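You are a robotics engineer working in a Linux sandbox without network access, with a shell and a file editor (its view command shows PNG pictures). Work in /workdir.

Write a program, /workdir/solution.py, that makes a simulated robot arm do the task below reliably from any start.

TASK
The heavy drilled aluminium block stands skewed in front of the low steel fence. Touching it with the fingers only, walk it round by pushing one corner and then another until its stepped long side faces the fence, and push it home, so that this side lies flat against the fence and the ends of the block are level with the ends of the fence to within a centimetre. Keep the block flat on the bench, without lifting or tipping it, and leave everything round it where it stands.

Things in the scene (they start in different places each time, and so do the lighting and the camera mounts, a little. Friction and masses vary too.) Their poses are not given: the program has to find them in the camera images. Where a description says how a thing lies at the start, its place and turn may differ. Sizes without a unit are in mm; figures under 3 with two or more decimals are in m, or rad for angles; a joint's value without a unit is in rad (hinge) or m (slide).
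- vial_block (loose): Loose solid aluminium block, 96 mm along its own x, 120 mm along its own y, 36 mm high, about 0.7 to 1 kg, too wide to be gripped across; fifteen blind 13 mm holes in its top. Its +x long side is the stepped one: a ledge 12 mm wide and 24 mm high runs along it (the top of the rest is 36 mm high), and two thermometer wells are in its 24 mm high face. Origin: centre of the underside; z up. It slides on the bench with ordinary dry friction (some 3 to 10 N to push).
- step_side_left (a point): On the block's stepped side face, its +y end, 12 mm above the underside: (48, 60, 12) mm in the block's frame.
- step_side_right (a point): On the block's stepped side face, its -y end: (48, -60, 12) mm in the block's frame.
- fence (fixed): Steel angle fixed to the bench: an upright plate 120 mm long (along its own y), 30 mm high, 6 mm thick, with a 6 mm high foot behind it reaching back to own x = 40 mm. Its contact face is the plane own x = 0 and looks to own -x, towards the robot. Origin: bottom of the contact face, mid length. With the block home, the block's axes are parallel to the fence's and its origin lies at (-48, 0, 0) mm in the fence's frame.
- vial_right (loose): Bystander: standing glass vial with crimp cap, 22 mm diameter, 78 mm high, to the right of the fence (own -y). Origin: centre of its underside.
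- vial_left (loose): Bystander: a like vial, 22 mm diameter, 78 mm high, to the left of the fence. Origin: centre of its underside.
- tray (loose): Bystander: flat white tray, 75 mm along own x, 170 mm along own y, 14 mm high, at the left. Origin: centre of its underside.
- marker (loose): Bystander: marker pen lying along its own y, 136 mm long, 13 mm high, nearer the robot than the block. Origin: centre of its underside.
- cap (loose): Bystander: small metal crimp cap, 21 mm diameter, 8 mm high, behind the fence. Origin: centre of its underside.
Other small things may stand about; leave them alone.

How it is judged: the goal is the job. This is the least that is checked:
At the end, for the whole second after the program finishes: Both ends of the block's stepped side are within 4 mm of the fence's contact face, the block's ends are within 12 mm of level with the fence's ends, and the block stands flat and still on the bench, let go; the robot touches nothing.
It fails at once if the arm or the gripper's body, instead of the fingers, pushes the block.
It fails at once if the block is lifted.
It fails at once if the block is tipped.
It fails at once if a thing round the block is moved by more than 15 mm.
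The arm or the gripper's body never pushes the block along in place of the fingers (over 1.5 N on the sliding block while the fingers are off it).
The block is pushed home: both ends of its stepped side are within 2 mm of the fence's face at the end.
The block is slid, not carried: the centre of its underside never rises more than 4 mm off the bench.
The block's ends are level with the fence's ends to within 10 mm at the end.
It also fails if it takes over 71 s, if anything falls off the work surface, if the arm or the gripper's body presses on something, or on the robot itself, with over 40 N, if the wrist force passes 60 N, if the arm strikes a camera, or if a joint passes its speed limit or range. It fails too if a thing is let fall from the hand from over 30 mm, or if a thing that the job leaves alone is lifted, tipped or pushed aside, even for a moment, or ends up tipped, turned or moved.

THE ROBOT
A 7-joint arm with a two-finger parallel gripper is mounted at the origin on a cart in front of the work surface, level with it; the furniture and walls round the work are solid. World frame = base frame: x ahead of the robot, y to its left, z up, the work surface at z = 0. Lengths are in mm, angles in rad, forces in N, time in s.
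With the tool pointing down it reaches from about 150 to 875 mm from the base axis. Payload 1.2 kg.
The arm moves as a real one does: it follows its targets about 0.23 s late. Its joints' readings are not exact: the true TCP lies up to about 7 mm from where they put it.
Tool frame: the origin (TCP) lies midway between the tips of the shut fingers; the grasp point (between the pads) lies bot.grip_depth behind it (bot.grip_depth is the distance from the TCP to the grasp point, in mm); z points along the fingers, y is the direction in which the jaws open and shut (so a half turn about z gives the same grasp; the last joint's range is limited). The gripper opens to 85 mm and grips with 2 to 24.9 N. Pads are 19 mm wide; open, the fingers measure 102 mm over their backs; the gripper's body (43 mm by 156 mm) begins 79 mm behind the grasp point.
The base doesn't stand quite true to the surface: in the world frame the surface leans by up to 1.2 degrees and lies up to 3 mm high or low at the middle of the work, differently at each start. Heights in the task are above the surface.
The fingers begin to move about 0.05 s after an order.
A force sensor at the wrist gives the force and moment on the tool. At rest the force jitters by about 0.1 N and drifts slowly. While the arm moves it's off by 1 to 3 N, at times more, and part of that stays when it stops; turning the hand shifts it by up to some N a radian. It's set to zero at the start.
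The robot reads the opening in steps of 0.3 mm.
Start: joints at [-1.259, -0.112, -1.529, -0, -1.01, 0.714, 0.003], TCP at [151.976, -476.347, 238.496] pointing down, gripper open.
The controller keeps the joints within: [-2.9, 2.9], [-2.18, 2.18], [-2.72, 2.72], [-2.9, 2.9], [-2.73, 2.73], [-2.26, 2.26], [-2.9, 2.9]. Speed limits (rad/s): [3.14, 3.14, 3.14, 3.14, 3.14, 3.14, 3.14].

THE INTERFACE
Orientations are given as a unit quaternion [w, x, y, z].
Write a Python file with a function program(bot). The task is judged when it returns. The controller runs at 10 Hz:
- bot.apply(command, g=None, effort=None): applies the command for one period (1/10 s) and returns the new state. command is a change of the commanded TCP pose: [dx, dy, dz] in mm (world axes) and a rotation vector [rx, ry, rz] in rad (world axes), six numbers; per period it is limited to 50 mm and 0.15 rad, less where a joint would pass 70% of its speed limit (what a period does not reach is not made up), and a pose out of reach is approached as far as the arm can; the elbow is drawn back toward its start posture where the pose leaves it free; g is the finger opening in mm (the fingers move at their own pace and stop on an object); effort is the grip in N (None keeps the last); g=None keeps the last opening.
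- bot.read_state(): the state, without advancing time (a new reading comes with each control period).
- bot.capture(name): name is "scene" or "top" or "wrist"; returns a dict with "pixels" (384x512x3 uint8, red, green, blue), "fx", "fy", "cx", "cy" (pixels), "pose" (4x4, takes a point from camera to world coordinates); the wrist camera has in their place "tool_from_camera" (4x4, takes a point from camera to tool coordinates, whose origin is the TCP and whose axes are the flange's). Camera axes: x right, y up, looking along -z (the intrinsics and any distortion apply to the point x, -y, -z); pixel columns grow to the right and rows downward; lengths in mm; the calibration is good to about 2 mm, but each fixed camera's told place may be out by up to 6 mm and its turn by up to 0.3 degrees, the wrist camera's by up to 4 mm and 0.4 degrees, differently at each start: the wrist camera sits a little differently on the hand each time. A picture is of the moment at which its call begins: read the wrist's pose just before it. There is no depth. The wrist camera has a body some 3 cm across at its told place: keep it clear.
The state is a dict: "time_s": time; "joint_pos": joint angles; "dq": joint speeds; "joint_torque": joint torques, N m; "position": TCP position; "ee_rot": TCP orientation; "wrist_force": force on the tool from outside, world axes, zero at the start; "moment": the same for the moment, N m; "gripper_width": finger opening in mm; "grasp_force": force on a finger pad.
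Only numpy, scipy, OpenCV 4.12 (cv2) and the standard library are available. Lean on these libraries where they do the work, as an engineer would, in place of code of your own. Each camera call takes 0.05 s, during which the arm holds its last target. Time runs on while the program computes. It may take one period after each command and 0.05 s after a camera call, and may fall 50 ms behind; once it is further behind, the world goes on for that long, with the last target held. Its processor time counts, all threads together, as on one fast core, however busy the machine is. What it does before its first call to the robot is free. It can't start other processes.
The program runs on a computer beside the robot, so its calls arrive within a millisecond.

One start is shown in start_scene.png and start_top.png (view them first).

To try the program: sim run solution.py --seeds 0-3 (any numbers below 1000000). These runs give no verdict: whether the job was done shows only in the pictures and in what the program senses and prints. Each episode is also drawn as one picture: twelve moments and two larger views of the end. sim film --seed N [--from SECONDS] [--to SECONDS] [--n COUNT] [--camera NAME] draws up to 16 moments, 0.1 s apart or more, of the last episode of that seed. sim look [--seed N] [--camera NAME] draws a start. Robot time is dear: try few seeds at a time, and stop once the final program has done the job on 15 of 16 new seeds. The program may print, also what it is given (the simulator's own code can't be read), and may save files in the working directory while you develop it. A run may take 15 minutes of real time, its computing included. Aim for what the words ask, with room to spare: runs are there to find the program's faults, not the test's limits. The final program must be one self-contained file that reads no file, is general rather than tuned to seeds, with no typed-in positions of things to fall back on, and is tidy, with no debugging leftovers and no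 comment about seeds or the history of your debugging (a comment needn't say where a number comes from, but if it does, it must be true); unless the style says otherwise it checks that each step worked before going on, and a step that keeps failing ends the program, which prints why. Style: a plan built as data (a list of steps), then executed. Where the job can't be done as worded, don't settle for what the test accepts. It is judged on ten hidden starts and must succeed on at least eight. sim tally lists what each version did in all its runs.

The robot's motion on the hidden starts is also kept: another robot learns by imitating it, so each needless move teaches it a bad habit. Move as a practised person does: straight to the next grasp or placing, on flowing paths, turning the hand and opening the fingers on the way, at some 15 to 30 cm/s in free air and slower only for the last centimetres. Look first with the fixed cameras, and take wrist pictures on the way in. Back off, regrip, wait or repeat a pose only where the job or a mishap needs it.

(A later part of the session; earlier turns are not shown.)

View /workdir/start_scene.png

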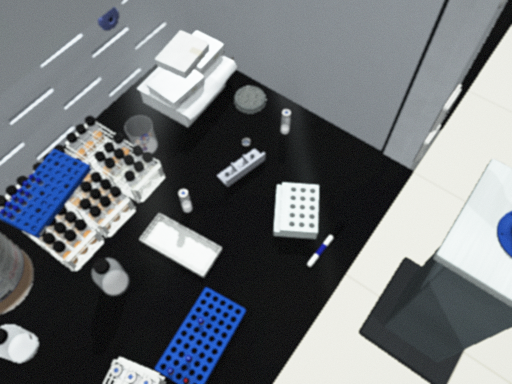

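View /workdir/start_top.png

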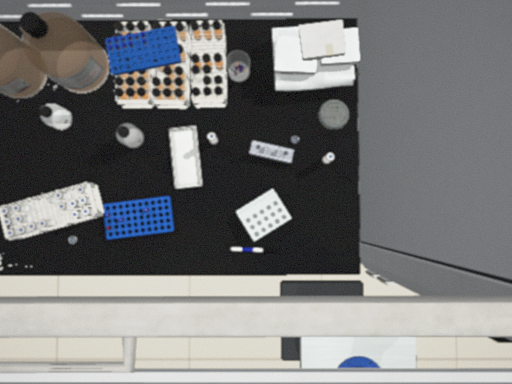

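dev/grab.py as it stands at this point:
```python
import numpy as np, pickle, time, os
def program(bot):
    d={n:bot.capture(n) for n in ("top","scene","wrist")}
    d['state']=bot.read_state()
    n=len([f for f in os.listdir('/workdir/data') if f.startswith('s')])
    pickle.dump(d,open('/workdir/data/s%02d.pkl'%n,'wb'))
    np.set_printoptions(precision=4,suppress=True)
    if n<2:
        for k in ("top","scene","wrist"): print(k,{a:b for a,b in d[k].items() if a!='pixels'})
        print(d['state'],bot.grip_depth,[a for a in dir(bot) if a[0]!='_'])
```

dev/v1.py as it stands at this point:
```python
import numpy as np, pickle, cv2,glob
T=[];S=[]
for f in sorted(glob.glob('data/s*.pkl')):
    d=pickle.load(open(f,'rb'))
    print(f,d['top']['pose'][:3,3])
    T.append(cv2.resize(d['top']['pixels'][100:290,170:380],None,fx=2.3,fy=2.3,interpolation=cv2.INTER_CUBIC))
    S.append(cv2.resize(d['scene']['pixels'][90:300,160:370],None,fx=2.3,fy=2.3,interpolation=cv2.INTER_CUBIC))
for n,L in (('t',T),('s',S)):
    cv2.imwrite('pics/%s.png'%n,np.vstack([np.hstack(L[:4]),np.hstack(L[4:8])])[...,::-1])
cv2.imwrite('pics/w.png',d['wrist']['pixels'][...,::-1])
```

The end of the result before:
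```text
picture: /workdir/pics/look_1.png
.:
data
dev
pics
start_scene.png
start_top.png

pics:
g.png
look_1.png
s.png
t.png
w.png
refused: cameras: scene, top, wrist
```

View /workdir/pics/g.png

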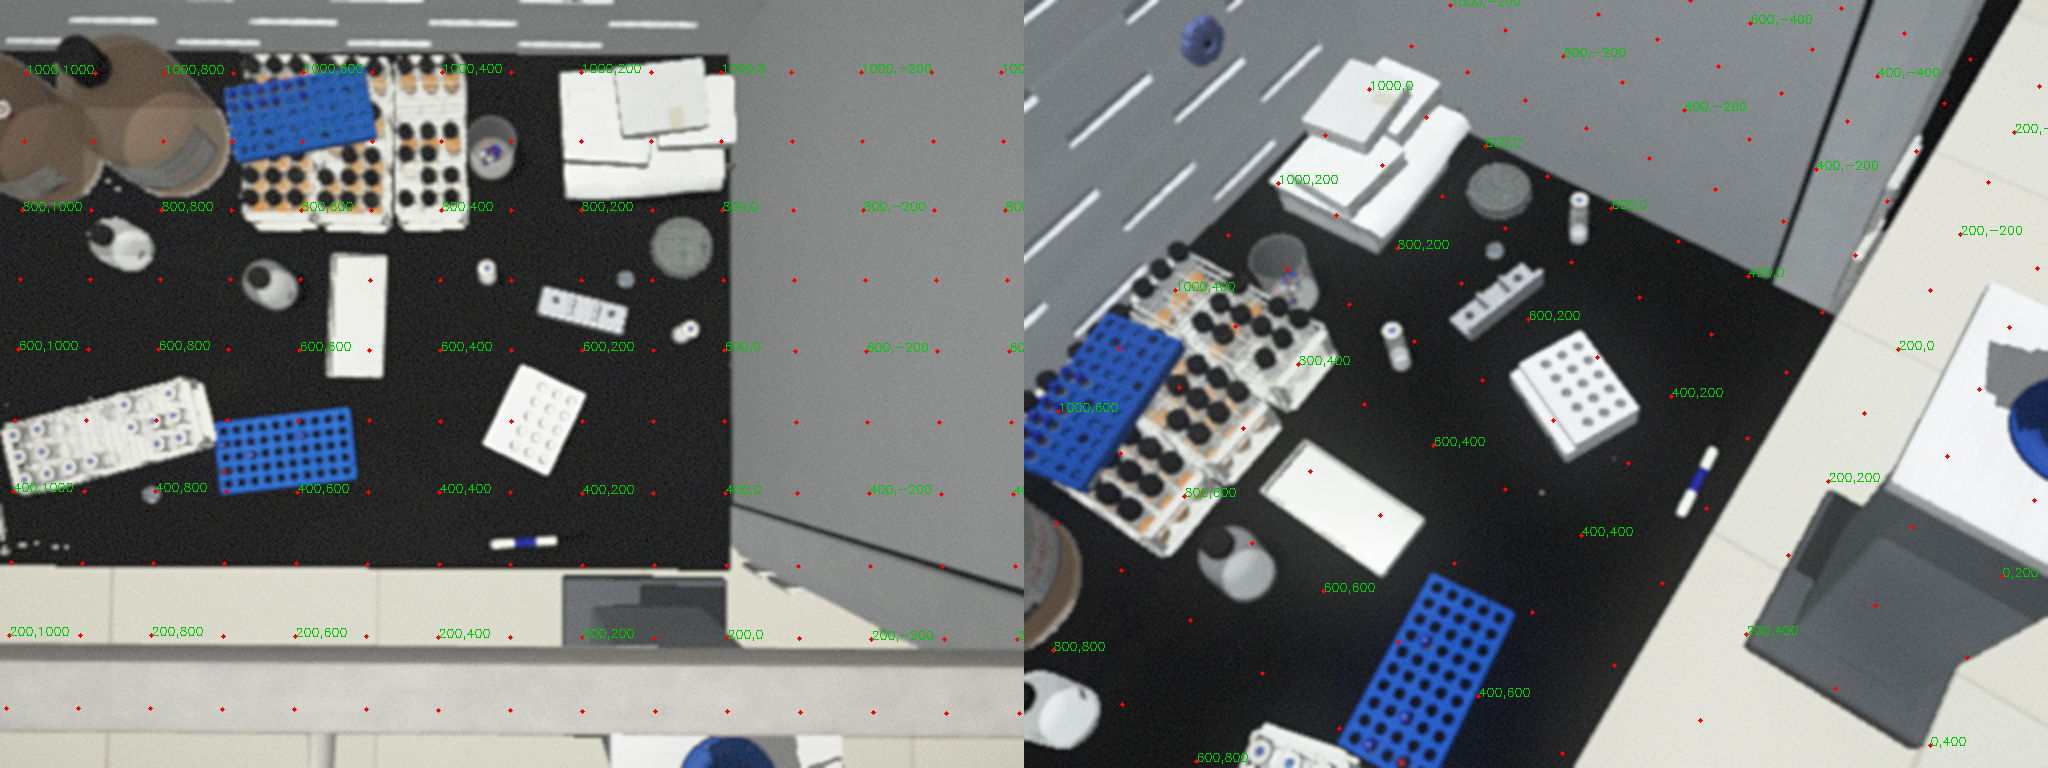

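```bash
cd /workdir; cat > dev/v3.py <<'E'
import numpy as np, pickle, cv2,glob
def proj(c,P):
    p=(P-c['pose'][:3,3])@c['pose'][:3,:3]
    return np.stack([c['cx']+c['fx']*p[...,0]/-p[...,2],c['cy']-c['fy']*p[...,1]/-p[...,2]],-1)
rows=[]
for n in ('top','scene'):
  out=[]
  for i in range(4):
    c=pickle.load(open('data/s%02d.pkl'%i,'rb'))[n]
    # plane y=-10: horizontal x 100..500, vertical z 700..-100
    X,Z=np.meshgrid(np.arange(100,500.),np.arange(600,-100,-1.))
    u=proj(c,np.stack([X,-10+0*X,Z],-1)).astype('f4')
    im=cv2.remap(c['pixels'],u[...,0],u[...,1],cv2.INTER_CUBIC)[...,::-1].copy()
    for x in range(100,500,50):
        for z in range(0,600,100): cv2.circle(im,(x-100,600-z),1,(0,0,255),-1)
    cv2.line(im,(190,0),(190,699),(0,255,0),1)
    out.append(im)
  rows.append(np.hstack(out))
cv2.imwrite('pics/g.png',np.vstack(rows))
E
python3 dev/v3.py
```

View /workdir/pics/g.png

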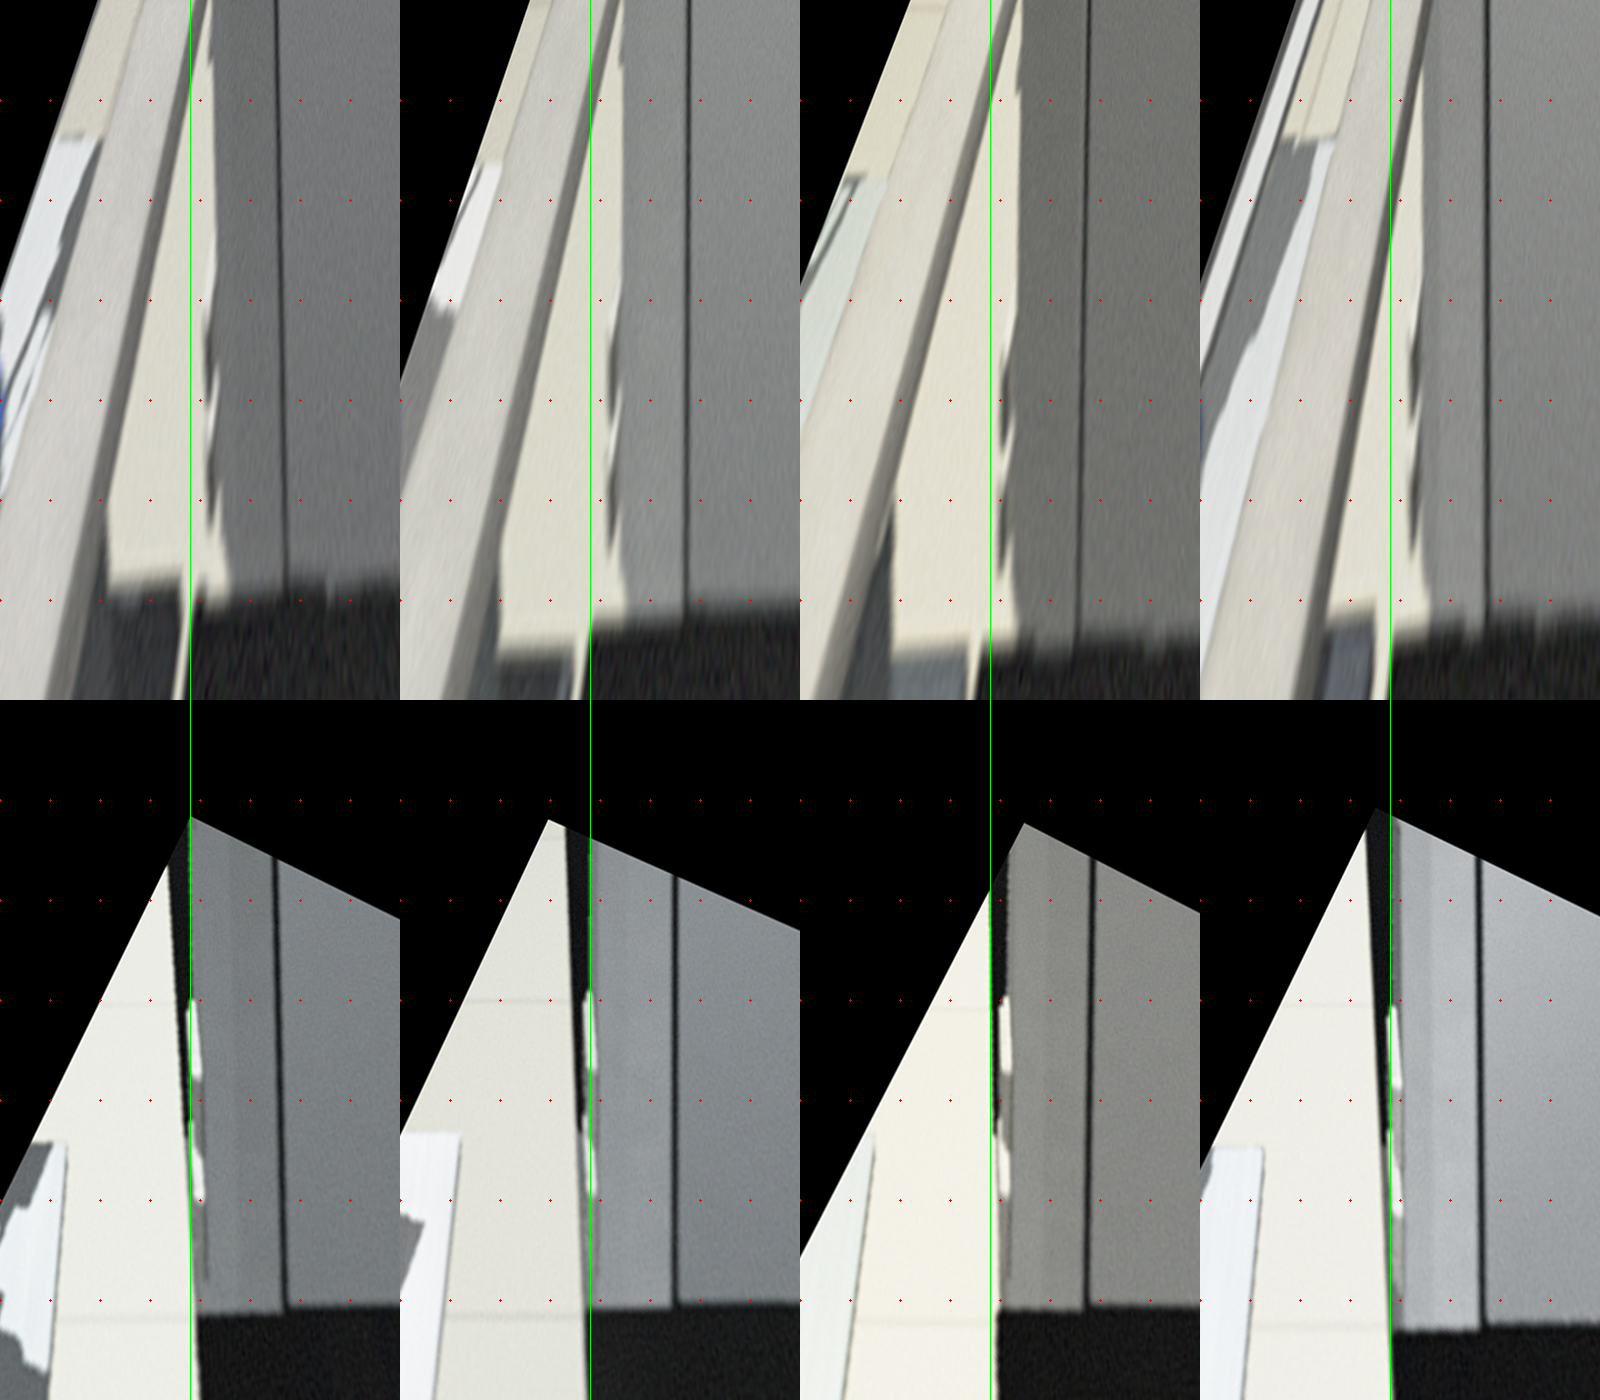

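```bash
cd /workdir; cat > dev/grab.py <<'E'
import numpy as np, pickle
def program(bot):
    d={n:bot.capture(n) for n in ("top","scene","wrist")}
    d['state']=bot.read_state()
    k=int(d['top']['pose'][0,3]*1000)
    pickle.dump(d,open('/workdir/data/s1_%d.pkl'%k,'wb')); print(k)
E
sim run dev/grab.py --seeds 8-31 | grep -v peaks | paste - - - 
cat > dev/explore.py <<'E'
import numpy as np, pickle
from scipy.spatial.transform import Rotation as R
def program(bot):
    log=[];pics=[]
    s=bot.read_state(); p=s['position'].copy(); q=s['ee_rot']; r=R.from_quat(q,scalar_first=True)
    def down(yaw): # yaw: direction in which the camera sits from the TCP
        c,sn=np.cos(yaw),np.sin(yaw)
        return R.from_matrix(np.array([[-c,-sn,0],[-sn,c,0],[0,0,-1]]).T)
    def go(P,yaw,n,g=None):
        nonlocal p,r
        d=(np.array(P)-p)/n; w=(down(yaw)*r.inv()).as_rotvec()/n
        for i in range(n): log.append(bot.apply(np.r_[d,w],g))
        p=np.array(P,float); r=down(yaw)
    def snap():
        for i in range(6): log.append(bot.apply(np.zeros(6)))
        s=bot.read_state(); pics.append({'state':s,**{n:bot.capture(n) for n in ('wrist','top','scene')}})
        print(np.round(s['position']-p,1),np.round(s['joint_pos'],2),np.round(s['wrist_force'],1))
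    go([150,-250,240],-1.0,12); snap()
    go([175,-100,240],-.2,8); snap()
    go([180,0,240],.6,6); snap()
    go([200,130,240],.9,8); snap()
    go([400,250,200],0,14); snap()
    go([450,250,130],0,6); snap()
    go([420,250,60],0,6); snap()
    go([420,250,60],0,6,0); snap()
    go([420,250,60],1.2,10,0); snap()
    pickle.dump((log,pics),open('/workdir/data/ex.pkl','wb'))
E
sim run dev/explore.py --seeds 0
```

```text
seed 8: ran (1.45 s)	  printed:	    469787
seed 9: ran (1.45 s)	  printed:	    477471
seed 10: ran (1.45 s)	  printed:	    492793
seed 11: ran (1.45 s)	  printed:	    451821
seed 12: ran (1.45 s)	  printed:	    447839
seed 13: ran (1.45 s)	  printed:	    500917
seed 14: ran (1.45 s)	  printed:	    448676
seed 15: ran (1.45 s)	  printed:	    460062
seed 16: ran (1.45 s)	  printed:	    463067
seed 17: ran (1.45 s)	  printed:	    476081
seed 18: ran (1.45 s)	  printed:	    433038
seed 19: ran (1.45 s)	  printed:	    450786
seed 20: ran (1.45 s)	  printed:	    475073
seed 21: ran (1.45 s)	  printed:	    508663
seed 22: ran (1.45 s)	  printed:	    498591
seed 23: ran (1.45 s)	  printed:	    458601
seed 24: ran (1.45 s)	  printed:	    466540
seed 25: ran (1.45 s)	  printed:	    487775
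seed 26: ran (1.45 s)	  printed:	    468396
seed 27: ran (1.45 s)	  printed:	    455642
seed 28: ran (1.45 s)	  printed:	    441581
seed 29: ran (1.45 s)	  printed:	    483548
seed 30: ran (1.45 s)	  printed:	    431597
seed 31: ran (1.45 s)	  printed:	    428615
24 run		
seed 0: ran (15.65 s)
  peaks (forces smoothed over 0.04 s; joint_speed as a share of its limit): {'wrist_N': 1.48, 'joint_speed': 0.39}
  printed:
    [-2.  -2.3  2.4] [-1.03 -0.65 -1.89 -0.   -1.26  0.65 -0.03] [-0.3  0.3 -0.4]
    [-2.3 -2.2  2.7] [-0.53 -0.9  -1.98 -0.   -1.4   0.65 -0.32] [-1.8 -0.7 -0. ]
    [-1.6 -2.5  2.1] [-0.01 -0.96 -2.    0.   -1.45  0.65 -0.6 ] [-2.5 -1.9  0. ]
    [-2.4 -2.7  2. ] [ 0.58 -0.8  -1.95 -0.   -1.36  0.64 -0.32] [-2.1 -2.3 -0.4]
    [-2.3 -2.   2. ] [ 0.57 -0.19 -1.66 -0.01 -1.03  0.64  0.57] [-2.3 -1.   0.2]
    [-1.4 -3.1  2.8] [ 0.51 -0.06 -1.68 -0.01 -0.94  0.57  0.52] [-2.1 -1.3 -0.2]
    [-1.3 -1.8  2.7] [ 0.54 -0.07 -1.84 -0.01 -0.9   0.46  0.55] [-2.1 -0.9 -0.4]
    [-2.  -2.1  2.4] [ 0.54 -0.07 -1.84 -0.01 -0.9   0.47  0.55] [-2.2 -0.7 -0.4]
    [-2.3 -2.   2.3] [ 0.54 -0.07 -1.84  0.   -0.9   0.47 -0.66] [-2.  -2.5 -0. ]
seed 0 drawn, picture: /workdir/pics/film_33_0.png
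1 run
```

```bash
cd /workdir; cat > dev/v4.py <<'E'
import numpy as np, pickle, cv2
log,pics=pickle.load(open('data/ex.pkl','rb'))
for n in ('wrist','scene'):
    L=[p[n]['pixels'] for p in pics]
    cv2.imwrite('pics/%s.png'%n,np.vstack([np.hstack(L[i:i+3]) for i in (0,3,6)])[...,::-1])
E
python3 dev/v4.py
```

View /workdir/pics/wrist.png

View /workdir/pics/scene.png

View /workdir/pics/film_33_0.png

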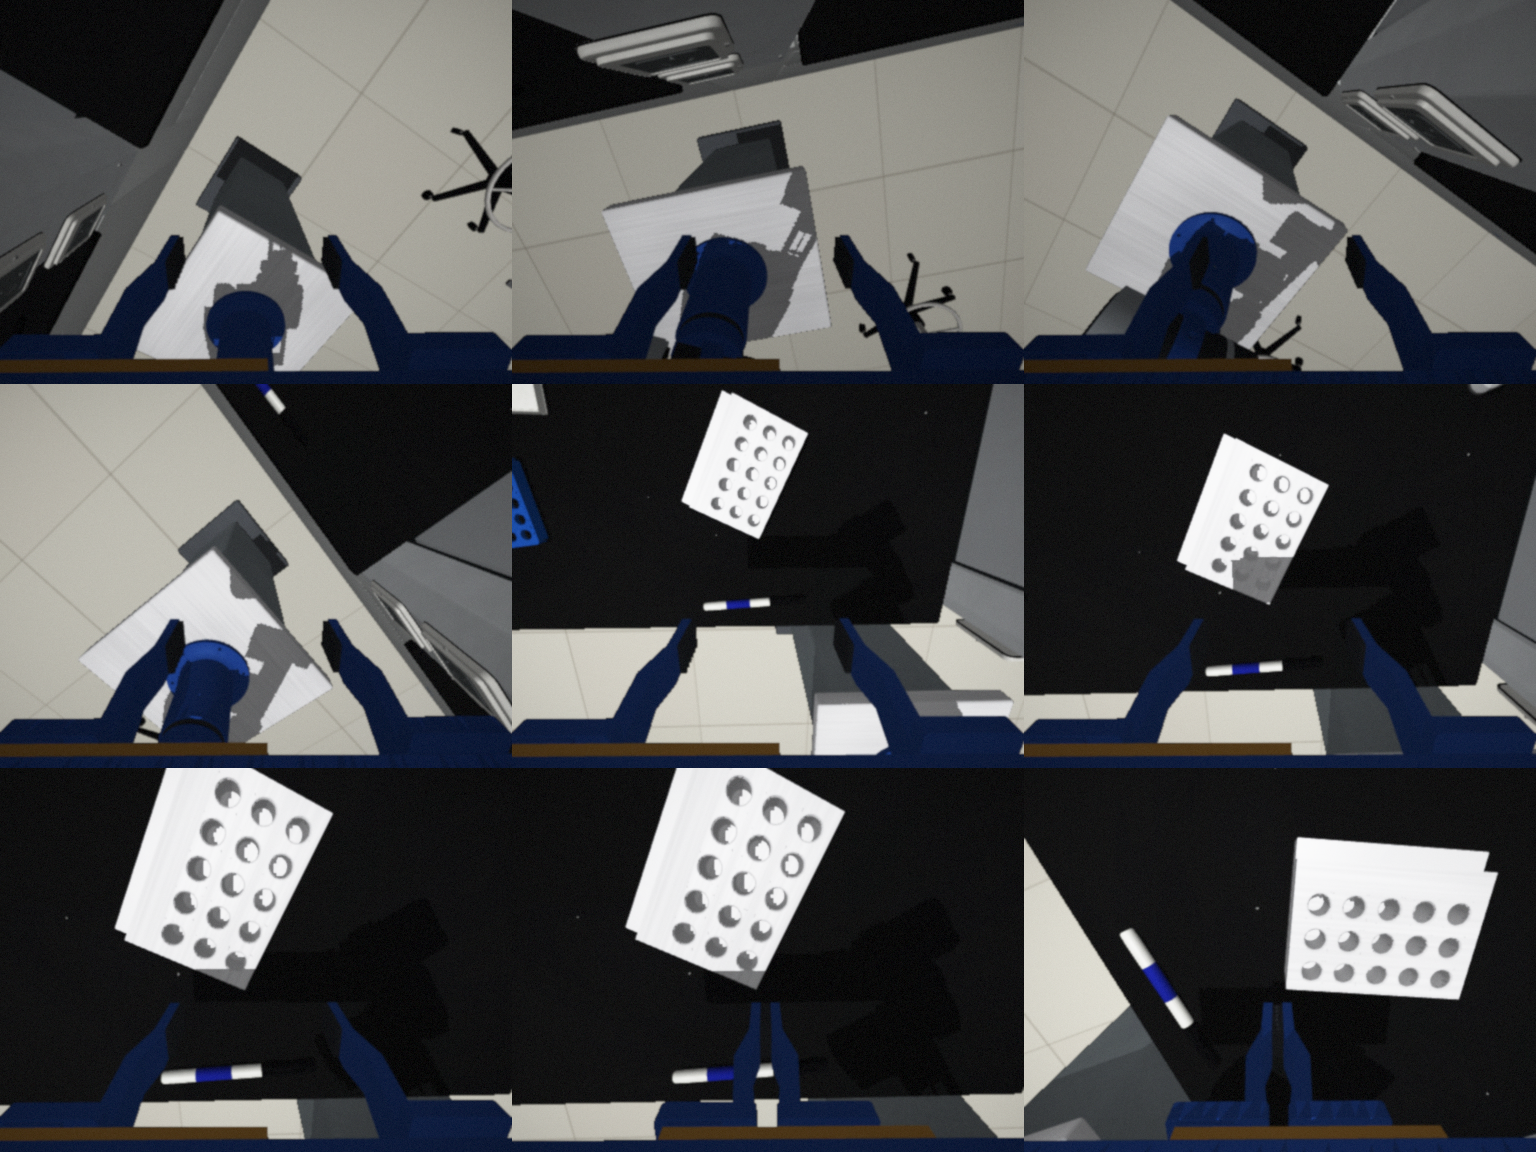

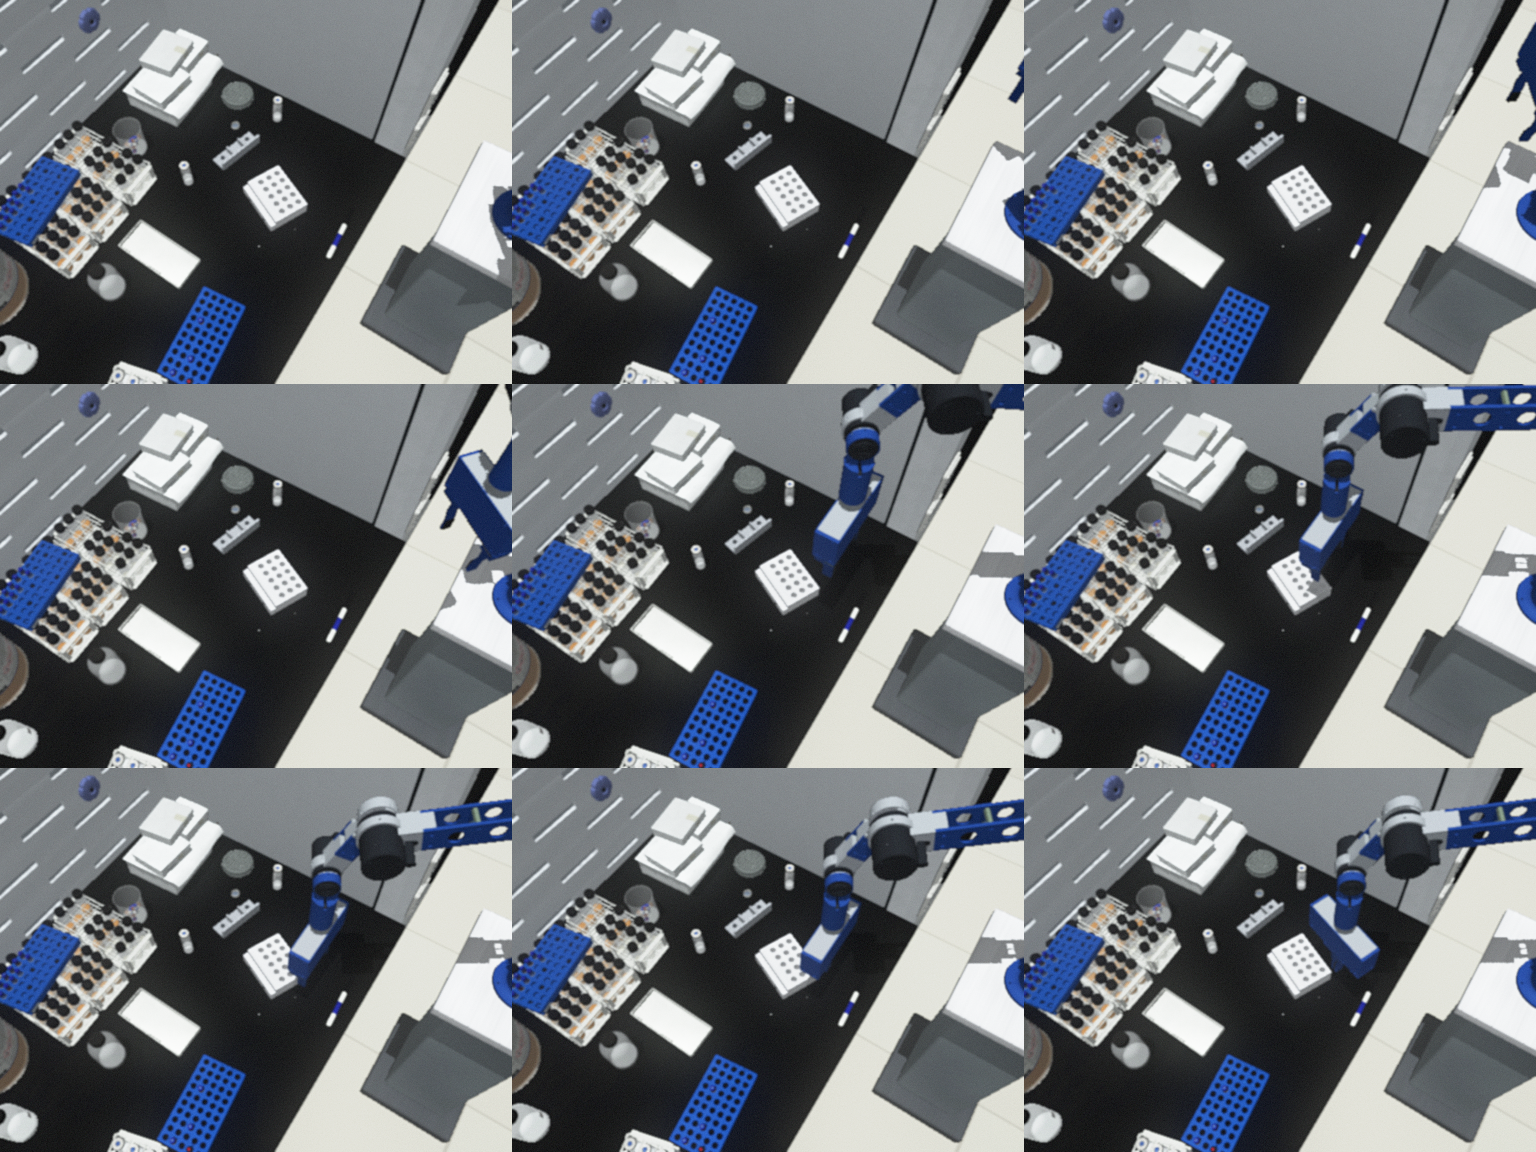

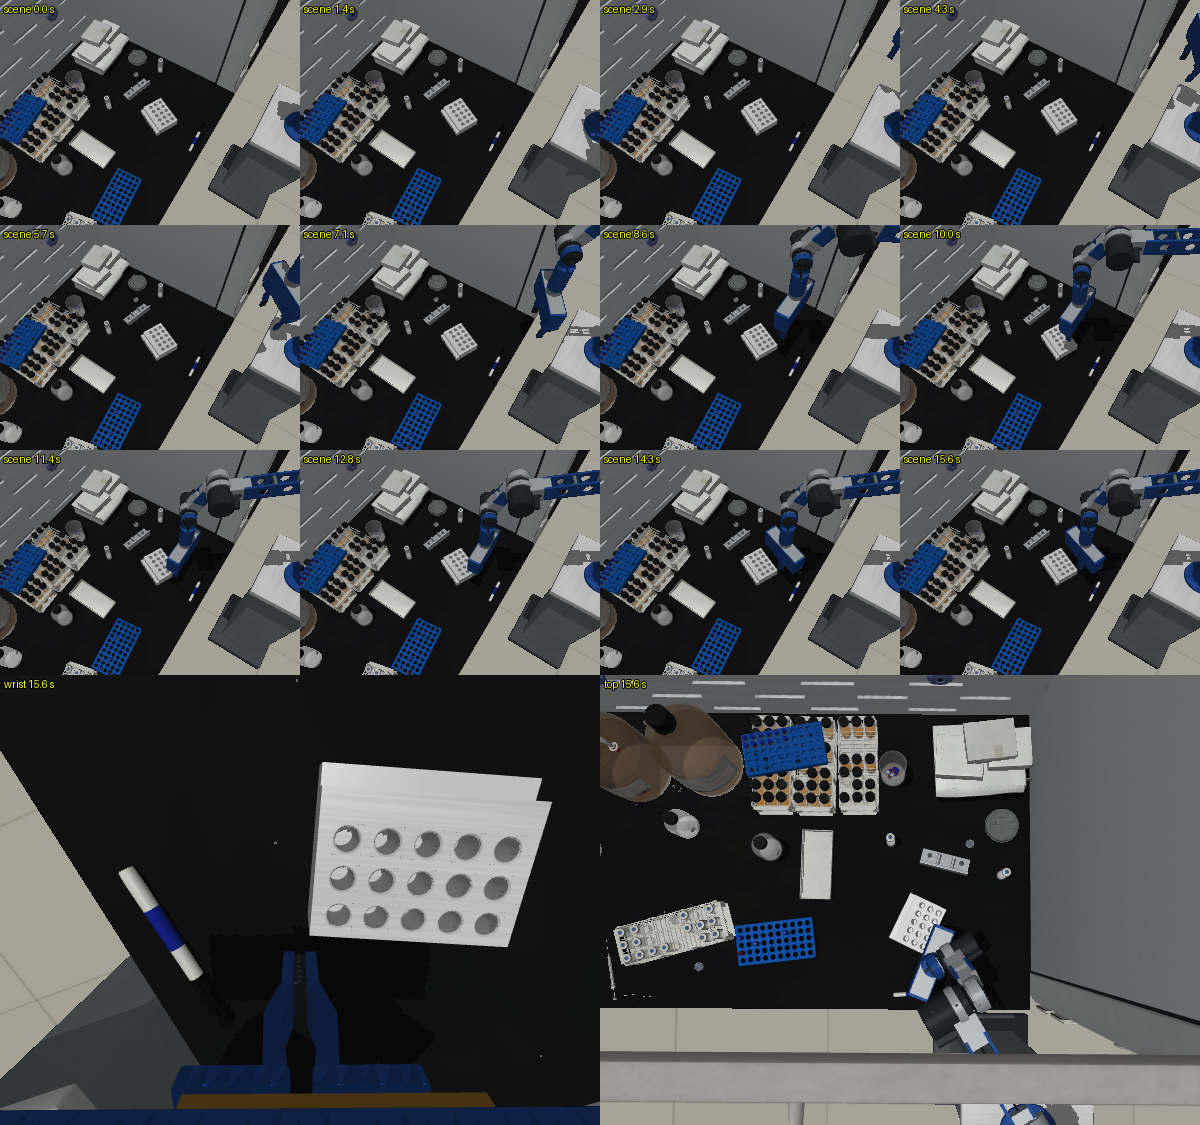

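```bash
cd /workdir; cat > dev/perc.py <<'E'
import itertools
import cv2
import numpy as np
from scipy.ndimage import map_coordinates
from scipy.spatial.transform import Rotation

def box(lo, hi):
    return np.array(list(itertools.product(*zip(lo, hi))), float)

BLOCK = [box((-48, -60, 0), (36, 60, 36)), box((-48, -60, 0), (48, 60, 24))]
FENCE = [box((0, -60, 0), (6, 60, 30)), box((0, -60, 0), (40, 60, 6))]
BOX_EDGES = [(i, i | b) for i in range(8) for b in (1, 2, 4) if not i & b]

def rot(a):
    c, s = np.cos(a), np.sin(a)
    return np.array([[c, -s], [s, c]])

def wrap(a):
    return (a + np.pi) % (2 * np.pi) - np.pi

def place(pose, pts):
    """pose = (x, y, yaw, z)"""
    return np.concatenate([pts[..., :2] @ rot(pose[2]).T + pose[:2], pts[..., 2:] + pose[3]], -1)

class View:
    def __init__(self, shot, pose):
        self.rgb = shot["pixels"]
        self.grey = self.rgb.min(2).astype(np.float32)
        self.f = np.array([shot["fx"], -shot["fy"]])
        self.c = np.array([shot["cx"], shot["cy"]])
        self.R, self.t = pose[:3, :3], pose[:3, 3]

    def project(self, pts):
        p = (pts - self.t) @ self.R
        return self.c + self.f * p[..., :2] / -p[..., 2:]

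    def on_plane(self, px, z):
        d = (np.asarray(px, float) - self.c) / self.f
        d = np.concatenate([d, -np.ones_like(d[..., :1])], -1) @ self.R.T
        return (self.t + d * (z - self.t[2]) / d[..., 2:])[..., :2]

    def sample(self, px):
        return map_coordinates(self.grey, [px[..., 1], px[..., 0]], order=1, cval=np.nan)

def outline(view, model, pose, spacing=4.0):
    pts, along = [], []
    for b in model:
        for i, j in BOX_EDGES:
            n = int(np.linalg.norm(b[j] - b[i]) / spacing)
            t = (np.arange(1, n - 1) + 0.5)[:, None] / max(n, 1)
            pts.append(b[i] + t * (b[j] - b[i]))
            along.append(np.tile((b[j] - b[i]) / 100, (len(t), 1)))
    pts, along = np.vstack(pts), np.vstack(along)
    px = view.project(place(pose, pts))
    tan = view.project(place(pose, pts + along)) - px
    nrm = tan[:, ::-1] * [1, -1] / np.linalg.norm(tan, axis=1, keepdims=True)
    hulls = [ConvexHull(view.project(place(pose, b))).equations for b in model]
    def inside(q):
        return np.any([(q @ h[:, :2].T + h[:, 2]).max(1) < 0 for h in hulls], 0)
    a, b = inside(px + 0.02 * nrm), inside(px - 0.02 * nrm)
    nrm[a] *= -1
    return pts[a != b], px[a != b], nrm[a != b]
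from scipy.spatial import ConvexHull

def edge_offsets(view, px, nrm, reach):
    s = np.arange(-reach - 2, reach + 2.01, 0.5)
    prof = view.sample(px[:, None] + s[:, None] * nrm[:, None])
    inner, outer = prof[:, :-8], prof[:, 8:]
    score = np.nan_to_num((inner - outer) / (outer + 15))
    k = score.argmax(1)
    rows = np.arange(len(px))
    win = prof[rows[:, None], k[:, None] + np.arange(9)]
    hi, lo = win[:, :3].max(1), win[:, -1]
    ok = score[rows, k] > 0.7
    level = np.clip((win - lo[:, None]) / np.maximum(hi - lo, 1)[:, None], 0, 1)
    level[:, :3] = np.maximum.accumulate(level[:, 2::-1], 1)[:, ::-1]
    return s[k] + 0.5 * (level.sum(1) - 0.5), ok & np.isfinite(win).all(1)

def fit(view, model, pose, reaches, z_sigma=0.01, mask=None):
    pose = np.array(pose, float); z0 = pose[3]
    steps = np.diag([0.1, 0.1, 0.001, 0.1])
    bias = 0.0
    for reach in reaches:
        pts, px, nrm = outline(view, model, pose)
        off, ok = edge_offsets(view, px, nrm, reach)
        if ok.sum() < 12:
            return pose, 0.0, 0, 9
        J = np.stack([((view.project(place(pose + d, pts)) - px) * nrm).sum(1) / d.sum() for d in steps] + [np.ones(len(px))], 1)[ok]
        prior = np.diag([0.02, 0.02, 1.0, 1 / z_sigma, 5.0])
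        target = prior @ [0, 0, 0, z0 - pose[3], 0]
        x = np.zeros(5)
        for scale in (reach, reach / 2, max(reach / 4, .5), max(reach / 8, .4), .4):
            w = 1 / np.sqrt(1 + ((off[ok] - J @ x) / scale) ** 2)
            x = np.linalg.lstsq(np.vstack([J * w[:, None], prior]), np.r_[off[ok] * w, target], rcond=None)[0]
        pose += x[:4]
    r = off[ok] - J @ x
    return pose, (abs(r) < 0.8).sum() / len(px), x[4], np.median(abs(r))

def blobs(top):
    m = (top.grey > 90).astype(np.uint8)
    m = cv2.morphologyEx(m, cv2.MORPH_CLOSE, np.ones((3, 3), np.uint8))
    for c in cv2.findContours(m, cv2.RETR_CCOMP, cv2.CHAIN_APPROX_NONE)[0]:
        if cv2.contourArea(c) < 60: cv2.drawContours(m, [c], -1, 1, -1)
    m = cv2.morphologyEx(m, cv2.MORPH_OPEN, cv2.getStructuringElement(cv2.MORPH_ELLIPSE, (9, 9)))
    for c in cv2.findContours(m, cv2.RETR_LIST, cv2.CHAIN_APPROX_NONE)[0]:
        (x, y), (w, h), a = cv2.minAreaRect(top.on_plane(c[:, 0], 20).astype(np.float32))
        a = np.radians(a)
        if w > h: w, h, a = h, w, a + np.pi / 2
        yield x, y, a, w, h
E
cat > dev/t1.py <<'E'
import sys,pickle,glob,time; sys.path.insert(0,'dev')
from perc import *
np.set_printoptions(precision=2,suppress=True,linewidth=200)
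ims=[];rel=[]
for f in sorted(glob.glob('data/s*.pkl')):
    d=pickle.load(open(f,'rb')); top=View(d['top'],d['top']['pose']); sc=View(d['scene'],d['scene']['pose'])
    B=list(blobs(top))
    b=min(B,key=lambda b:abs(b[3]-96)+abs(b[4]-120)); fe=min(B,key=lambda b:abs(b[3]-40)+abs(b[4]-120))
    a=wrap(2*fe[2])/2; F=fit(top,FENCE,[*(np.array(fe[:2])-rot(a)@[20,0]),a,0],(4,2,1.5))
    a=wrap(2*(b[2]-1.1))/2+1.1
    K=fit(top,BLOCK,[b[0],b[1],a,0],(4,2,1.5))
    Fs=fit(sc,FENCE,F[0],(8,4,2,1.5));Ks=fit(sc,BLOCK,K[0],(8,4,2,1.5))
    Kf=fit(sc,BLOCK,K[0]+[0,0,np.pi,0],(8,4,2,1.5))
    R=lambda F,K:np.r_[rot(-F[2])@(K[:2]-F[:2]),np.degrees(K[2]-F[2])]
    print(f[5:],np.r_[F[0][:2],np.degrees(F[0][2])],R(F[0],K[0]),R(Fs[0],Ks[0])-R(F[0],K[0]),np.array([F[1],K[1],Fs[1],Ks[1],Kf[1]]),np.array([F[2],K[2]]),np.array(b[3:]+fe[3:]).round())
    rel.append(np.r_[F[0][:3],K[0][:3]])
    X,Y=np.meshgrid(np.arange(740,270,-1.5),np.arange(460,-10,-1.5),indexing='ij')
    u=top.project(np.stack([X,Y,0*X+10],-1)).astype('f4')
    ims.append(cv2.remap(top.rgb,u[...,0],u[...,1],cv2.INTER_CUBIC)[...,::-1])
np.save('data/rel.npy',rel)
cv2.imwrite('pics/g.png',np.vstack([np.hstack(ims[i:i+6]) for i in range(0,30,6)]))
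E
python3 dev/t1.py
```

View /workdir/pics/g.png

```text
s00.pkl [628.49 286.29   2.28] [-164.6    -5.28   50.91] [-0.24  1.76 -0.58] [0.99 1.   0.99 0.99 0.96] [0.1  0.61] [104. 128.  42. 123.]
s01.pkl [638.24 206.54 -14.18] [-146.29   27.07   78.6 ] [ 1.6  -0.74  0.09] [0.92 1.   0.96 0.98 0.79] [0.07 0.65] [104. 129.  42. 124.]
s02.pkl [600.65 235.11  12.75] [-157.33   -6.22   63.01] [-0.21  0.19  0.11] [1.   0.99 0.99 0.96 0.75] [0.14 0.42] [104. 127.  42. 122.]
s03.pkl [637.16 239.46 -11.84] [-151.72   14.79   45.85] [ 2.7  -1.45  0.19] [0.99 1.   0.95 0.99 0.97] [0.03 0.58] [103. 128.  41. 123.]
s04.pkl [560.35 275.63  -6.42] [-163.46   -8.8    45.45] [-8.72 -3.1   0.47] [1.   0.99 0.64 0.96 0.77] [0.17 0.53] [103. 128.  43. 125.]
s05.pkl [626.33 216.09  -3.39] [-141.76    8.61   58.95] [-0.87  1.12 -0.88] [0.97 0.96 0.62 0.96 0.88] [0.   0.45] [104. 128.  42. 123.]
s06.pkl [653.19 217.28 -12.23] [-150.65   -9.73   51.31] [-12.39  -0.43   0.21] [0.94 0.94 0.64 0.99 0.95] [-0.05  0.54] [104. 129.  42. 125.]
s07.pkl [631.36 187.82  -8.03] [-159.58   25.93   83.37] [-4.27 -5.08  0.41] [0.93 0.96 0.64 0.67 0.74] [-0.    0.58] [105. 127.  42. 125.]
s1_428615.pkl [647.93 294.97 -13.19] [-156.75    9.66   75.65] [-2.22 -6.06  0.23] [0.94 1.   0.64 0.7  0.71] [0.05 0.57] [103. 128.  42. 125.]
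s1_431597.pkl [621.46 235.24   2.81] [-146.65   26.49   48.37] [-2.31  2.28 -1.07] [0.99 1.   0.66 0.97 0.96] [-0.02  0.38] [103. 127.  42. 122.]
s1_433038.pkl [619.23 211.34 -12.05] [-142.34    4.22   71.24] [-0.   -0.45 -0.33] [0.99 1.   0.95 0.98 0.91] [0.02 0.57] [103. 128.  42. 123.]
s1_441581.pkl [584.2  248.34 -13.19] [-165.71  -11.91   89.16] [-6.8  -2.89  0.11] [0.99 0.98 0.64 0.94 0.84] [0.16 0.58] [104. 127.  43. 125.]
s1_447839.pkl [579.29 197.72  -9.4 ] [-158.35  -17.35   48.68] [-9.93 -2.61 -0.01] [0.94 0.99 0.66 0.97 0.94] [0.17 0.55] [104. 128.  43. 126.]
s1_448676.pkl [632.52 241.99   7.71] [-143.32   -9.92   50.98] [-0.71  1.77 -1.01] [0.99 0.99 1.   0.89 0.91] [0.09 0.5 ] [103. 128.  42. 123.]
s1_450786.pkl [572.17 211.3  -12.68] [-157.96   14.44   69.39] [-0.    0.03 -0.62] [1.   0.96 0.97 0.98 0.91] [0.14 0.46] [104. 128.  42. 123.]
s1_451821.pkl [572.29 222.45 -13.49] [150.37 626.53  93.95] [  6.01 -10.96  -1.17] [0.99 0.19 0.95 0.12 0.08] [ 0.13 -0.01] [ 86. 122.  43. 123.]
s1_455642.pkl [669.41 202.11  -5.04] [-144.24   18.22   52.86] [ 1.01  1.18 -0.01] [0.93 1.   0.92 0.99 0.96] [-0.04  0.52] [103. 128.  41. 125.]
s1_458601.pkl [667.25 218.56 -11.31] [-150.96   23.34   53.68] [ 0.6   2.43 -0.38] [0.94 1.   0.94 0.99 0.83] [0.01 0.58] [103. 129.  42. 124.]
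s1_460062.pkl [641.3 199.5 -13.1] [-152.13  -25.31   59.95] [ 2.04 -1.48  0.22] [0.99 1.   0.93 0.98 0.96] [-0.13  0.43] [104. 128.  42. 125.]
s1_463067.pkl [608.55 334.9   -4.25] [-151.16  -33.23   84.44] [  3.17 -20.72   6.2 ] [0.99 1.   0.5  0.99 0.87] [0.11 0.6 ] [104. 128.  42. 126.]
s1_466540.pkl [609.77 305.02   0.14] [-152.07    3.94   47.26] [-9.15 -0.02  0.09] [1.   1.   0.66 0.98 0.91] [0.13 0.49] [104. 128.  45. 123.]
s1_468396.pkl [657.88 246.72   3.31] [-149.23   25.13   52.45] [ 1.92  1.07 -0.33] [0.98 1.   0.95 0.96 0.95] [-0.08  0.46] [103. 127.  41. 122.]
s1_469787.pkl [590.02 199.29   8.06] [-144.44   -8.58   61.24] [-3.07 -2.55  0.05] [1.   1.   0.9  0.81 0.86] [0.16 0.45] [104. 127.  43. 124.]
s1_475073.pkl [624.38 182.19   0.72] [-156.05  -29.99   91.2 ] [-0.76  3.17 -0.9 ] [1.   1.   0.97 1.   0.8 ] [0.21 0.41] [105. 126.  43. 122.]
s1_476081.pkl [535.19 243.18  -7.74] [-148.97   10.41   56.84] [-0.86  0.41 -0.5 ] [1.   0.99 0.99 0.98 0.91] [0.15 0.44] [105. 129.  43. 123.]
s1_477471.pkl [603.63 225.32   8.24] [-160.83  -31.58   89.92] [-0.43  1.87 -0.44] [1.   1.   0.83 1.   0.82] [0.1  0.45] [105. 127.  42. 123.]
s1_483548.pkl [558.95 289.92  -6.24] [248.45 516.94 119.69] [-20.39 -14.55 -22.68] [1.   0.19 1.   0.31 0.31] [0.22 0.01] [106. 121.  43. 125.]
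s1_487775.pkl [599.83 238.31  -3.46] [229.8  573.32  88.09] [ -0.02 -31.49 -18.33] [1.   0.2  0.97 0.24 0.23] [0.03 0.  ] [ 90. 123.  42. 122.]
s1_492793.pkl [659.73 226.13 -10.36] [-152.86  -27.06   84.42] [ 1.15 -1.07 -0.47] [0.96 0.96 0.94 0.92 0.76] [-0.05  0.52] [105. 128.  42. 123.]
s1_498591.pkl [606.57 228.21   4.24] [-154.29   33.93   83.6 ] [-1.67 -6.23  0.99] [1.   0.97 0.61 0.9  0.88] [0.22 0.59] [105. 128.  43. 125.]
s1_500917.pkl [617.07 213.5   -6.88] [-164.15   30.6    42.97] [1.36 0.31 0.11] [0.97 0.96 0.98 0.99 0.81] [0.05 0.56] [105. 129.  42. 126.]
s1_508663.pkl [635.97 200.33 -11.85] [-151.3    32.89   48.51] [-10.46   0.72  -0.21] [0.93 0.96 0.64 0.99 0.8 ] [-0.06  0.55] [104. 130.  42. 124.]
```

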